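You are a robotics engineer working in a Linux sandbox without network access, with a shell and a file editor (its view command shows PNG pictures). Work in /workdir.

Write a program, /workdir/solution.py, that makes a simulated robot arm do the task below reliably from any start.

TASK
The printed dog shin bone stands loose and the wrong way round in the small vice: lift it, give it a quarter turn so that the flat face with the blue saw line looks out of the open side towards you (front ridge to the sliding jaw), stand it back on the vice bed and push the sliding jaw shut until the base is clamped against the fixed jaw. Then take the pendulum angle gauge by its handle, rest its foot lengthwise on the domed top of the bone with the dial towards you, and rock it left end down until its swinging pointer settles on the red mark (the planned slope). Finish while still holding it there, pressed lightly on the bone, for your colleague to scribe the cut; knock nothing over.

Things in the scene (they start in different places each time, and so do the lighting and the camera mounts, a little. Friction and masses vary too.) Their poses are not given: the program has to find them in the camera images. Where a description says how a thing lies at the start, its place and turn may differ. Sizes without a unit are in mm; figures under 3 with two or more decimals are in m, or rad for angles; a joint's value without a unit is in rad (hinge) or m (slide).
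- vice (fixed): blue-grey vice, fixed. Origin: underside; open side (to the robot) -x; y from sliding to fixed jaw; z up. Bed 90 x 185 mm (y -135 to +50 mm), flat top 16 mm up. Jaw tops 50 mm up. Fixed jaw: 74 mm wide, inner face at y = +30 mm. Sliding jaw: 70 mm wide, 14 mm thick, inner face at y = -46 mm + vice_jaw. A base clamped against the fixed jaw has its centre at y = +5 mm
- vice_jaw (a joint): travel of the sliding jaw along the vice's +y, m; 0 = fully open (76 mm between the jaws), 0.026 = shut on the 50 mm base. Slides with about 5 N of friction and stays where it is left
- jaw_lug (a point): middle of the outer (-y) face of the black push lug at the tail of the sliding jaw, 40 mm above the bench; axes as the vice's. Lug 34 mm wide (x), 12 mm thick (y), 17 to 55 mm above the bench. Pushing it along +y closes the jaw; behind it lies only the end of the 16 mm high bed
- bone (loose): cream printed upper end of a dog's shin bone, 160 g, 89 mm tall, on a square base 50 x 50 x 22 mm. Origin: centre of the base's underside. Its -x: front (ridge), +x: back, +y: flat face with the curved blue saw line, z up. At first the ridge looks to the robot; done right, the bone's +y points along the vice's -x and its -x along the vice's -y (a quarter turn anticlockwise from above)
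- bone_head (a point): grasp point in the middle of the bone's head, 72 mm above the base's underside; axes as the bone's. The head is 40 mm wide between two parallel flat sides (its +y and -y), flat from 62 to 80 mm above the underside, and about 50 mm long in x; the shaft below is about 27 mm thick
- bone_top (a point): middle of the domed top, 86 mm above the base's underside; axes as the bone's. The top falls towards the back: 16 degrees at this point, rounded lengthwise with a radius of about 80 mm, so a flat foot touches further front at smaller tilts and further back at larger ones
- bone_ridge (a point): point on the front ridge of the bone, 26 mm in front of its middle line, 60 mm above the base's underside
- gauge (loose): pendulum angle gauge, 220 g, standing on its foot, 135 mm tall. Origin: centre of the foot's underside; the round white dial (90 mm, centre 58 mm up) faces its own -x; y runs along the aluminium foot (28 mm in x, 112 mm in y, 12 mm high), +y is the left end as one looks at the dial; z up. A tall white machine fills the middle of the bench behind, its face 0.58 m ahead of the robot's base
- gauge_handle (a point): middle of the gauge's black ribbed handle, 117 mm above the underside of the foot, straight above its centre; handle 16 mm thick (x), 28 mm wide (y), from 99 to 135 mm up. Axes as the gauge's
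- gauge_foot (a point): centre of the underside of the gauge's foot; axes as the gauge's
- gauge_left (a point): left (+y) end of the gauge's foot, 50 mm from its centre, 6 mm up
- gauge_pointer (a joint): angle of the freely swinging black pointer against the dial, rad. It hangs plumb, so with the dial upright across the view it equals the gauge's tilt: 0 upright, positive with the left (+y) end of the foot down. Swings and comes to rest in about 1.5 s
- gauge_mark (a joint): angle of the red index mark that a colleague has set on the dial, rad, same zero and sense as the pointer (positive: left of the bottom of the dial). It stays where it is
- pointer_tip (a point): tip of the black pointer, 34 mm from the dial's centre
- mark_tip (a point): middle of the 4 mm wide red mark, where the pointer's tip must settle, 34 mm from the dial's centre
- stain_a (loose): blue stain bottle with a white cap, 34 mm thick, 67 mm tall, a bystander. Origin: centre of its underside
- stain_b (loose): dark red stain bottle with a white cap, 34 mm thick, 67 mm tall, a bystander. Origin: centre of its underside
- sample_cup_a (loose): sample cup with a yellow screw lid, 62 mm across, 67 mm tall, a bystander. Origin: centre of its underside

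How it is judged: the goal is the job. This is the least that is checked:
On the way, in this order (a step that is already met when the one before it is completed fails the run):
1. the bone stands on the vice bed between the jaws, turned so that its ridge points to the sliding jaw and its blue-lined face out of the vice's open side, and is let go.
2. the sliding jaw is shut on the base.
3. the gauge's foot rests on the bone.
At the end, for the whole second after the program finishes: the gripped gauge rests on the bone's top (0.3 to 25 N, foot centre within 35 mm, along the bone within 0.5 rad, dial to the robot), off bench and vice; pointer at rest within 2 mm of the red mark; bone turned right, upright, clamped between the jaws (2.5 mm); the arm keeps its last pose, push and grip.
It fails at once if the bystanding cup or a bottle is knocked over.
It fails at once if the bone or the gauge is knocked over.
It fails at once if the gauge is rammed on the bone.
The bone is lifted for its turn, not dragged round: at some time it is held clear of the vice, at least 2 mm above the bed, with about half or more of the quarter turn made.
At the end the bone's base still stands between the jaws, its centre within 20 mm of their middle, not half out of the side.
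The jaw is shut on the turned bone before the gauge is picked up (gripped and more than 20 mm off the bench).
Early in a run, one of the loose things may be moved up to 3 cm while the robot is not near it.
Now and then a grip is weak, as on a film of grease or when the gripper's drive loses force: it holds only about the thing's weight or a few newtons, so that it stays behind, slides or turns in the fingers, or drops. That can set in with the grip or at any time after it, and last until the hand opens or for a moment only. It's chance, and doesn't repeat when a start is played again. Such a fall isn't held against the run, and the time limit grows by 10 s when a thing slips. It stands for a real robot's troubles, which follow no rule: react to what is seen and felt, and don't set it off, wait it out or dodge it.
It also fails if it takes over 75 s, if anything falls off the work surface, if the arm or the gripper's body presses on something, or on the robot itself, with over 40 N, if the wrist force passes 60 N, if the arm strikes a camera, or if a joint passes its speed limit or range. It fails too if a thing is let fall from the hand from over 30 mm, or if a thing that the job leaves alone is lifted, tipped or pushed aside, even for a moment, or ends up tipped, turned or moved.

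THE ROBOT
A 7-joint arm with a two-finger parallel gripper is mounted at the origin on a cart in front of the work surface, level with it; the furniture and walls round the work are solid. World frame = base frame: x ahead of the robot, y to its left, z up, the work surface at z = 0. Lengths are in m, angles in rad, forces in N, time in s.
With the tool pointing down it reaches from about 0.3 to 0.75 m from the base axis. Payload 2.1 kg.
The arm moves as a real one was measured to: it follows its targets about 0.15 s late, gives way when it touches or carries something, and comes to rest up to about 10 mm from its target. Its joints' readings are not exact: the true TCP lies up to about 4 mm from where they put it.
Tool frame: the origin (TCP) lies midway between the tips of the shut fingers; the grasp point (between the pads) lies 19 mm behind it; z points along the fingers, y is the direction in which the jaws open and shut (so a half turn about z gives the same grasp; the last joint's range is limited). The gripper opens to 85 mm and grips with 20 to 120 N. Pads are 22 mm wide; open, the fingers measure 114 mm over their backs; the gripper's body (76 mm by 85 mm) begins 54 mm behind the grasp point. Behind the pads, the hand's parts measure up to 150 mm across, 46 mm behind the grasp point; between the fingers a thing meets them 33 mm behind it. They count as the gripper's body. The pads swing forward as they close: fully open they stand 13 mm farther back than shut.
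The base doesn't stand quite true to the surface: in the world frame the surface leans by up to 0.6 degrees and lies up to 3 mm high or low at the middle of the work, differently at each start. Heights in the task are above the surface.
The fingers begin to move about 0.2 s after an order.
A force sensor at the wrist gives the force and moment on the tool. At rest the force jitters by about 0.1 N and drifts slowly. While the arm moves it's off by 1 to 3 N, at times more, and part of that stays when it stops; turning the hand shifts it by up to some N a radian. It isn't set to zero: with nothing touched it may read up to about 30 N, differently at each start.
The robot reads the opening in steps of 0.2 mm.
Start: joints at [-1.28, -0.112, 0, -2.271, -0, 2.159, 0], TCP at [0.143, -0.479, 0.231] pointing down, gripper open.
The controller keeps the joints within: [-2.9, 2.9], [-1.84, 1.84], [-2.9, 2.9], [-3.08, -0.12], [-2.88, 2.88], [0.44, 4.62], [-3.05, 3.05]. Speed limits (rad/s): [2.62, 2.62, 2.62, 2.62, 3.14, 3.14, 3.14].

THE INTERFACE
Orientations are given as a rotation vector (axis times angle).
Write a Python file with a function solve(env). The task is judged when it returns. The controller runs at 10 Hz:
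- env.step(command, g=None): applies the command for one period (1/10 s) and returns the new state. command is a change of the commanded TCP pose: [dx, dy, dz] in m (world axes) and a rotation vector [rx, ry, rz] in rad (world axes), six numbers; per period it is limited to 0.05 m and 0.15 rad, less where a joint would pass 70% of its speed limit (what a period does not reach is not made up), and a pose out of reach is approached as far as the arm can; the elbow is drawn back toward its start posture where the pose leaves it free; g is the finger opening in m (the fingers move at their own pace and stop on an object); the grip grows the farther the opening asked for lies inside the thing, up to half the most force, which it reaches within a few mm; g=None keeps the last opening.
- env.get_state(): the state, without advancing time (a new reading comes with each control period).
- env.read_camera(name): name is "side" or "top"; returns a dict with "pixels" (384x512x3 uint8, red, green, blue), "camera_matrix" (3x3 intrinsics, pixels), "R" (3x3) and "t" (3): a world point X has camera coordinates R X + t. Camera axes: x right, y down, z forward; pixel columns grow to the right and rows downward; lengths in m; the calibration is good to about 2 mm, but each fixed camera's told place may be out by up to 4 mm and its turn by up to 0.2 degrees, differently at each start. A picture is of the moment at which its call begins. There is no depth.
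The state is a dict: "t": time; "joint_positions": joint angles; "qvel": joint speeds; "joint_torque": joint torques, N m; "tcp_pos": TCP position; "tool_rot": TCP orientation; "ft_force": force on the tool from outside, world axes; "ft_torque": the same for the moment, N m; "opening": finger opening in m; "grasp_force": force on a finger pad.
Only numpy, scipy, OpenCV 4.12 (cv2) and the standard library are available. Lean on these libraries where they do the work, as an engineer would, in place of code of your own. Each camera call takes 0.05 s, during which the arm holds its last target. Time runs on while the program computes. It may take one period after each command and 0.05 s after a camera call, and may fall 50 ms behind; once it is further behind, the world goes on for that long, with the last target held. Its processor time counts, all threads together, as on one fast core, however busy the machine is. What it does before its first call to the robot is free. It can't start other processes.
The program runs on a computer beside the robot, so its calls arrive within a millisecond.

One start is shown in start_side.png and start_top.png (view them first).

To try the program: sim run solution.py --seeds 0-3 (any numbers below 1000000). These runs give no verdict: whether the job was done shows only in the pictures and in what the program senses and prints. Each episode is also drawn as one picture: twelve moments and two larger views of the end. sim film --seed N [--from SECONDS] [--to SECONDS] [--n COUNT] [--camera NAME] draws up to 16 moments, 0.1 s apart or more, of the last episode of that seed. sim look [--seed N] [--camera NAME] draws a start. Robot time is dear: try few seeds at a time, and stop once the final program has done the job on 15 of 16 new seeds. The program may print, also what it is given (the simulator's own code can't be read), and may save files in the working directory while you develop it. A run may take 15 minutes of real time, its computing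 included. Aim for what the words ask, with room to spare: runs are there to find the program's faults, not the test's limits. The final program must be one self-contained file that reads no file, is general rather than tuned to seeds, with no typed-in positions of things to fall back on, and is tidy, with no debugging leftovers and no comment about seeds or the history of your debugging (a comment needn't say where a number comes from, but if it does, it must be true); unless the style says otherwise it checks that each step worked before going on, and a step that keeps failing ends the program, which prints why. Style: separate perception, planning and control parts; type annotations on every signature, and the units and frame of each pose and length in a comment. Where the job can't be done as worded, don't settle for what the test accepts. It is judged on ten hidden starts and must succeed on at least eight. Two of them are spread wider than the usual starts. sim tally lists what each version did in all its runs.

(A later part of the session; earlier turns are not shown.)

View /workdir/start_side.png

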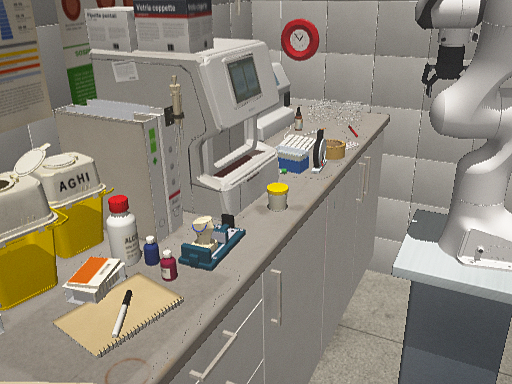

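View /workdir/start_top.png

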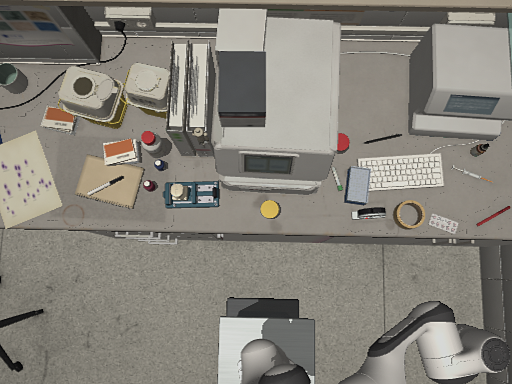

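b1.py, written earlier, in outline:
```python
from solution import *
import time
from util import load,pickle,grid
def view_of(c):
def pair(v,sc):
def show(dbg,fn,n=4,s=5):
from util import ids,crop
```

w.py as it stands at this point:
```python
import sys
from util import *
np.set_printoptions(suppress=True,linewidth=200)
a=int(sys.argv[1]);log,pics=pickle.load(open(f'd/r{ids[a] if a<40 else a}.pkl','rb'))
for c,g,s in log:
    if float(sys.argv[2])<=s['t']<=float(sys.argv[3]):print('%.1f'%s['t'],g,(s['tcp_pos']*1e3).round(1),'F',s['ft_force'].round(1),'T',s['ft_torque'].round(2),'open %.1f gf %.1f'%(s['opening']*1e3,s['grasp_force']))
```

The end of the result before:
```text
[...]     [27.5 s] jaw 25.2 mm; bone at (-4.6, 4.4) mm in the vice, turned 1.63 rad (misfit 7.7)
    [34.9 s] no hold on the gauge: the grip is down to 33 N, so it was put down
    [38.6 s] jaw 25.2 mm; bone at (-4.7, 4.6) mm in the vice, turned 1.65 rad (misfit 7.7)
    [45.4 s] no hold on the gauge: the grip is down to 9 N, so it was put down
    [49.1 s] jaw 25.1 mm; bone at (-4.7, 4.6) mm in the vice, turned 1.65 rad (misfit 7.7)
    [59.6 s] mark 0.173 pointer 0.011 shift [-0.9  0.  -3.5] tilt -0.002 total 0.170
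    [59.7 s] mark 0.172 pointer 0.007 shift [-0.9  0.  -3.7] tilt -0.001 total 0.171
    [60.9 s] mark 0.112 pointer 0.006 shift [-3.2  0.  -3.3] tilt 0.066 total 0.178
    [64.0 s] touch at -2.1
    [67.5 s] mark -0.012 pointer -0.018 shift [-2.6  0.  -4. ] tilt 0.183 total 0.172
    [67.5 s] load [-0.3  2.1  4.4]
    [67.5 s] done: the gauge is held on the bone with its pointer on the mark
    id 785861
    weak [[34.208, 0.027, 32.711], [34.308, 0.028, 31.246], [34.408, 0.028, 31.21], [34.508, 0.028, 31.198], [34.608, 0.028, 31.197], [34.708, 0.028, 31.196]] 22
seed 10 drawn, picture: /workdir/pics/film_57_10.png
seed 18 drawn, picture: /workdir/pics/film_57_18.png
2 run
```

```bash
cd /workdir; cat > b7.py <<'E'
from b1 import *
import sys
L=[]
for i in map(int,sys.argv[1:]):
    log,V,s,sh=run(i);ks=[k for k,(n,st,v) in enumerate(V) if n=='top'][1:4]
    for k in ks:
        for v in(V[k-1][2],V[k][2]):
            q=v.project(apply(s.vice,(0,-.03,.05)));L.append(crop(v.pixels,q[0]-40,q[1]-35,80,70,4,cv2.INTER_CUBIC))
cv2.imwrite('z.png',grid(L,6))
E
python3 b7.py 14 17; python3 w.py 18 33.2 35;python3 w.py 18 43 45.5; python3 w.py 14 9.8 14.2
```

View /workdir/z.png

View /workdir/pics/film_57_10.png

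```text
33.2 0.025055999999999988 [ 490.4 -269.7  106.5] F [ -4.6 -10.3   0.7] T [0.01 0.08 0.35] open 43.2 gf 0.0
33.3 0.0 [ 490.7 -270.7  106.9] F [ -4.7 -10.8   1. ] T [-0.01  0.1   0.36] open 34.1 gf 0.0
33.4 0.0 [ 491.7 -271.4  107.9] F [ -3.7 -11.2  -0.6] T [-0.07 -0.05  0.36] open 27.0 gf 60.1
33.5 0.0 [ 491.9 -270.7  107.4] F [ -4.8 -10.4   2.6] T [-0.14  0.19  0.33] open 27.0 gf 60.7
33.6 0.0 [ 491.9 -270.7  107.4] F [ -4.8 -10.4   2.8] T [-0.07  0.19  0.34] open 27.0 gf 60.7
33.7 0.0 [ 492.  -270.7  107.4] F [ -4.9 -10.2   3.1] T [-0.03  0.24  0.34] open 27.0 gf 60.7
33.8 None [ 492.  -270.7  107.4] F [ -5.  -10.2   3.3] T [0.01 0.3  0.33] open 27.0 gf 60.8
33.9 None [ 492.1 -270.7  107.4] F [ -5.3 -10.2   3. ] T [0.03 0.31 0.34] open 27.0 gf 60.8
34.0 None [ 492.2 -270.8  107.5] F [ -5.1 -10.3   1.6] T [0.02 0.27 0.34] open 27.0 gf 60.6
34.1 None [ 492.4 -271.3  107.8] F [ -4.9 -11.1  -0.5] T [-0.04  0.15  0.36] open 27.0 gf 60.1
34.2 None [ 492.6 -271.4  107.9] F [ -4.5 -10.7  -1.6] T [0.02 0.08 0.35] open 27.4 gf 32.7
34.3 None [ 493.1 -271.4  108.3] F [ -4.3 -10.8  -1.3] T [0.01 0.08 0.35] open 27.6 gf 31.2
34.4 None [ 493.5 -271.3  108.5] F [ -4.6 -11.   -1.4] T [0.03 0.09 0.36] open 27.6 gf 31.2
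34.5 None [ 493.6 -271.1  108.5] F [ -4.5 -11.1  -1.7] T [0.03 0.09 0.35] open 27.6 gf 31.2
34.6 None [ 493.6 -271.1  108.5] F [ -4.6 -11.1  -1.3] T [0.03 0.08 0.37] open 27.6 gf 31.2
34.7 None [ 493.5 -271.2  108.4] F [ -4.6 -11.1  -1.2] T [0.02 0.07 0.36] open 27.6 gf 31.2
34.8 None [ 492.7 -270.8  107.7] F [ -5.  -10.4   2.8] T [0.13 0.06 0.39] open 27.6 gf 30.7
34.9 None [ 492.5 -270.5  107.4] F [ -4.4 -10.9   3.8] T [-0.07 -0.02  0.38] open 27.6 gf 30.8
43.0 None [ 493.  -263.1  114.3] F [ -4.8 -10.5   0.5] T [0.02 0.1  0.35] open 70.1 gf 0.0
43.1 None [ 493.  -262.8  114. ] F [ -5.1 -10.4   0.7] T [-0.    0.08  0.34] open 70.1 gf 0.0
43.2 None [ 492.7 -262.4  112.7] F [ -4.5 -11.    0.9] T [0.01 0.08 0.35] open 70.1 gf 0.0
43.3 None [ 492.6 -262.2  110.5] F [ -4.3 -10.9   1.1] T [0.01 0.08 0.34] open 70.1 gf 0.0
43.4 None [ 492.6 -262.1  108.3] F [ -4.3 -11.3   0.9] T [0.01 0.08 0.35] open 70.1 gf 0.0
43.5 None [ 492.7 -262.1  106.8] F [ -4.2 -10.9   0.5] T [0.01 0.08 0.34] open 70.1 gf 0.0
43.6 None [ 493.  -262.1  106.3] F [ -4.  -10.9   0.5] T [0.   0.07 0.33] open 70.1 gf 0.0
43.7 0.06105599999999999 [ 493.2 -262.1  106.4] F [ -4.2 -10.8   0.7] T [0.01 0.08 0.34] open 70.1 gf 0.0
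43.8 0.05205599999999999 [ 493.4 -262.1  106.4] F [ -4.2 -10.8   0.6] T [0.01 0.07 0.33] open 70.1 gf 0.0
43.9 0.04305599999999999 [ 493.6 -262.   106.5] F [ -4.2 -10.7   0.5] T [0.   0.08 0.34] open 61.2 gf 0.0
44.0 0.03405599999999999 [ 493.7 -261.9  106.4] F [ -4.3 -10.8   0.6] T [0.   0.08 0.34] open 52.1 gf 0.0
44.1 0.025055999999999988 [ 493.9 -261.9  106.5] F [ -4.2 -11.    0.8] T [-0.01  0.09  0.34] open 43.2 gf 0.0
44.2 0.0 [ 494.1 -262.7  106.8] F [ -4.5 -11.    0.8] T [-0.02  0.08  0.34] open 34.1 gf 0.0
44.3 0.0 [ 495.4 -263.5  108. ] F [ -3.2 -11.4  -0.8] T [-0.19 -0.1   0.33] open 27.0 gf 59.4
44.4 0.0 [ 495.7 -262.8  107.5] F [ -4.9 -10.6   3. ] T [-0.27  0.26  0.32] open 27.0 gf 60.0
44.5 0.0 [ 495.8 -263.5  107.7] F [ -4.1 -11.3   1.9] T [-0.33  0.04  0.35] open 27.6 gf 30.1
44.6 0.0 [ 495.7 -263.5  107.7] F [ -4.3 -11.    1. ] T [-0.28  0.07  0.35] open 27.9 gf 9.2
44.7 None [ 495.8 -263.4  107.6] F [ -4.7 -10.9   1.1] T [-0.26  0.09  0.35] open 27.9 gf 9.0
44.8 None [ 495.8 -263.4  107.6] F [ -4.5 -10.5   1.6] T [-0.21  0.1   0.34] open 27.9 gf 8.9
44.9 None [ 495.7 -263.4  107.6] F [ -4.8 -10.4   1.5] T [-0.15  0.09  0.34] open 27.9 gf 8.5
45.0 None [ 495.7 -263.4  107.5] F [ -4.5 -10.2   1. ] T [-0.08  0.07  0.34] open 27.9 gf 7.3
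45.1 None [ 495.6 -263.4  107.5] F [ -4.4 -10.    0.6] T [0.02 0.05 0.35] open 27.9 gf 6.3
45.2 None [ 495.5 -263.3  107.4] F [-4.2 -9.8  1.6] T [0.08 0.02 0.35] open 27.9 gf 8.8
45.3 None [ 494.7 -263.1  106.5] F [ -3.9 -10.3   2. ] T [-0.06 -0.01  0.35] open 27.9 gf 9.3
45.4 None [ 492.6 -263.   103.8] F [ -4.4 -10.8   1.7] T [-0.16 -0.    0.36] open 27.9 gf 10.4
9.8 None [507.9 333.  115.7] F [ 7.   4.2 -4.3] T [-0.09  0.05 -0.16] open 39.0 gf 60.4
9.9 0.042976 [508.7 331.7 115.6] F [ 6.3  4.6 -4.3] T [-0.11  0.05 -0.15] open 39.0 gf 60.4
10.0 0.042976 [508.4 331.9 115.2] F [ 6.1  4.2 -4.8] T [-0.11  0.05 -0.16] open 39.0 gf 60.4
10.1 0.042976 [507.7 332.9 115. ] F [ 6.8  3.6 -2.6] T [-0.3   0.04 -0.13] open 43.0 gf 0.1
10.2 0.042976 [507.5 334.  115.4] F [ 5.7  4.9 -2.9] T [-0.1   0.07 -0.14] open 43.0 gf 0.0
10.3 0.042976 [507.8 335.  115.7] F [ 6.8  4.8 -2.6] T [-0.09  0.06 -0.13] open 43.0 gf 0.0
10.4 0.042976 [508.6 335.2 115.5] F [ 6.1  5.2 -3. ] T [-0.09  0.07 -0.12] open 43.0 gf 0.0
10.5 0.042976 [509.5 335.  114.9] F [ 6.2  5.3 -1.7] T [-0.1   0.06 -0.1 ] open 43.0 gf 0.0
10.6 0.042976 [510.4 334.5 114.2] F [ 5.6  5.6 -2.4] T [-0.09  0.06 -0.1 ] open 43.0 gf 0.0
10.7 0.042976 [511.1 334.1 113.7] F [ 7.   5.4 -3.3] T [-0.09  0.06 -0.08] open 43.0 gf 0.0
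10.8 0.042976 [511.7 333.9 113.5] F [ 6.6  5.8 -2.9] T [-0.1   0.07 -0.08] open 43.0 gf 0.0
10.9 0.042976 [511.9 333.8 113.5] F [ 6.5  5.9 -2.1] T [-0.09  0.07 -0.08] open 43.0 gf 0.0
11.0 0.042976 [512.  333.8 113.6] F [ 6.4  5.5 -2.4] T [-0.09  0.06 -0.06] open 43.0 gf 0.0
11.1 0.042976 [511.9 333.8 113.6] F [ 6.   5.3 -2.7] T [-0.09  0.05 -0.06] open 43.0 gf 0.0
11.2 0.042976 [511.9 333.9 113.6] F [ 6.   5.1 -2.9] T [-0.1   0.05 -0.07] open 43.0 gf 0.0
11.3 0.042976 [512.  333.8 113.6] F [ 6.   5.2 -2.8] T [-0.08  0.05 -0.06] open 43.0 gf 0.0
11.4 0.042976 [512.2 333.4 113.6] F [ 6.   5.5 -2.7] T [-0.09  0.05 -0.07] open 43.0 gf 0.0
11.5 0.042976 [512.7 332.6 113.4] F [ 5.8  4.8 -2.5] T [-0.09  0.07 -0.06] open 43.0 gf 0.0
11.6 0.042976 [512.9 332.2 113.2] F [ 6.4  5.2 -2.5] T [-0.09  0.06 -0.06] open 43.0 gf 0.0
11.7 0.042976 [512.7 332.2 113. ] F [ 6.3  4.9 -2.5] T [-0.08  0.06 -0.06] open 43.0 gf 0.0
11.8 0.042976 [512.5 332.5 112.9] F [ 6.3  5.  -3. ] T [-0.08  0.06 -0.07] open 43.0 gf 0.0
11.9 0.042976 [512.3 332.9 112.8] F [ 6.1  5.3 -2.8] T [-0.08  0.06 -0.08] open 43.0 gf 0.0
12.0 0.042976 [512.  333.2 112.6] F [ 6.2  5.2 -2.7] T [-0.07  0.06 -0.07] open 43.0 gf 0.0
12.1 0.042976 [511.8 333.2 112.3] F [ 6.3  5.4 -2.6] T [-0.08  0.06 -0.07] open 43.0 gf 0.0
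12.2 0.042976 [511.3 333.  110.9] F [ 6.1  6.  -2.6] T [-0.09  0.06 -0.07] open 43.0 gf 0.0
12.3 0.042976 [510.8 333.  108.3] F [ 6.   5.4 -2.3] T [-0.09  0.07 -0.07] open 43.0 gf 0.0
12.4 0.042976 [510.7 333.3 105.3] F [ 6.4  5.2 -2.5] T [-0.09  0.08 -0.08] open 43.0 gf 0.0
12.5 0.042976 [510.8 333.7 102.4] F [ 6.7  4.8 -2.8] T [-0.08  0.07 -0.06] open 43.0 gf 0.0
12.6 0.042976 [511.  334.   99.8] F [ 6.2  5.2 -2.1] T [-0.1   0.08 -0.07] open 43.0 gf 0.0
12.7 0.042976 [511.2 334.2  97.5] F [ 6.5  5.6 -2.6] T [-0.1   0.07 -0.08] open 43.0 gf 0.0
12.8 0.042976 [511.3 334.2  95.1] F [ 6.3  5.5 -2.1] T [-0.09  0.07 -0.08] open 43.0 gf 0.0
12.9 0.042976 [511.3 334.1  92.7] F [ 5.8  5.6 -2.3] T [-0.09  0.07 -0.08] open 43.0 gf 0.0
13.0 0.042976 [511.3 334.1  90.2] F [ 6.   5.6 -2.9] T [-0.09  0.08 -0.07] open 43.0 gf 0.0
13.1 0.042976 [511.4 334.   87.7] F [ 6.4  5.5 -2.3] T [-0.09  0.07 -0.08] open 43.0 gf 0.0
13.2 0.042976 [511.4 333.9  85.2] F [ 6.3  5.7 -2.4] T [-0.09  0.07 -0.08] open 43.0 gf 0.0
13.3 0.042976 [511.4 333.9  82.7] F [ 6.   4.8 -2.5] T [-0.1   0.07 -0.07] open 43.0 gf 0.0
13.4 0.042976 [511.4 333.9  80.2] F [ 6.4  4.5 -2.3] T [-0.09  0.06 -0.08] open 43.0 gf 0.0
13.5 0.042976 [511.4 333.9  77.8] F [ 6.1  5.  -2.6] T [-0.1   0.07 -0.06] open 43.0 gf 0.0
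13.6 0.042976 [511.4 334.   75.2] F [ 6.3  5.2 -2. ] T [-0.1   0.07 -0.07] open 43.0 gf 0.0
13.7 0.042976 [511.4 334.   72.7] F [ 6.5  4.6 -2.7] T [-0.09  0.09 -0.07] open 43.0 gf 0.0
13.8 0.042976 [511.4 334.   70.3] F [ 6.4  4.7 -2.7] T [-0.08  0.06 -0.07] open 43.0 gf 0.0
13.9 0.042976 [511.4 334.1  67.8] F [ 6.3  5.3 -2.2] T [-0.09  0.07 -0.07] open 43.0 gf 0.0
14.0 0.042976 [511.4 334.   65.3] F [ 6.7  5.3 -1.8] T [-0.05  0.   -0.05] open 43.0 gf 0.8
14.1 0.072 [512.3 335.1  64.3] F [ 6.9  5.7 -0.8] T [ 0.07 -0.02 -0.06] open 43.0 gf 1.0
```

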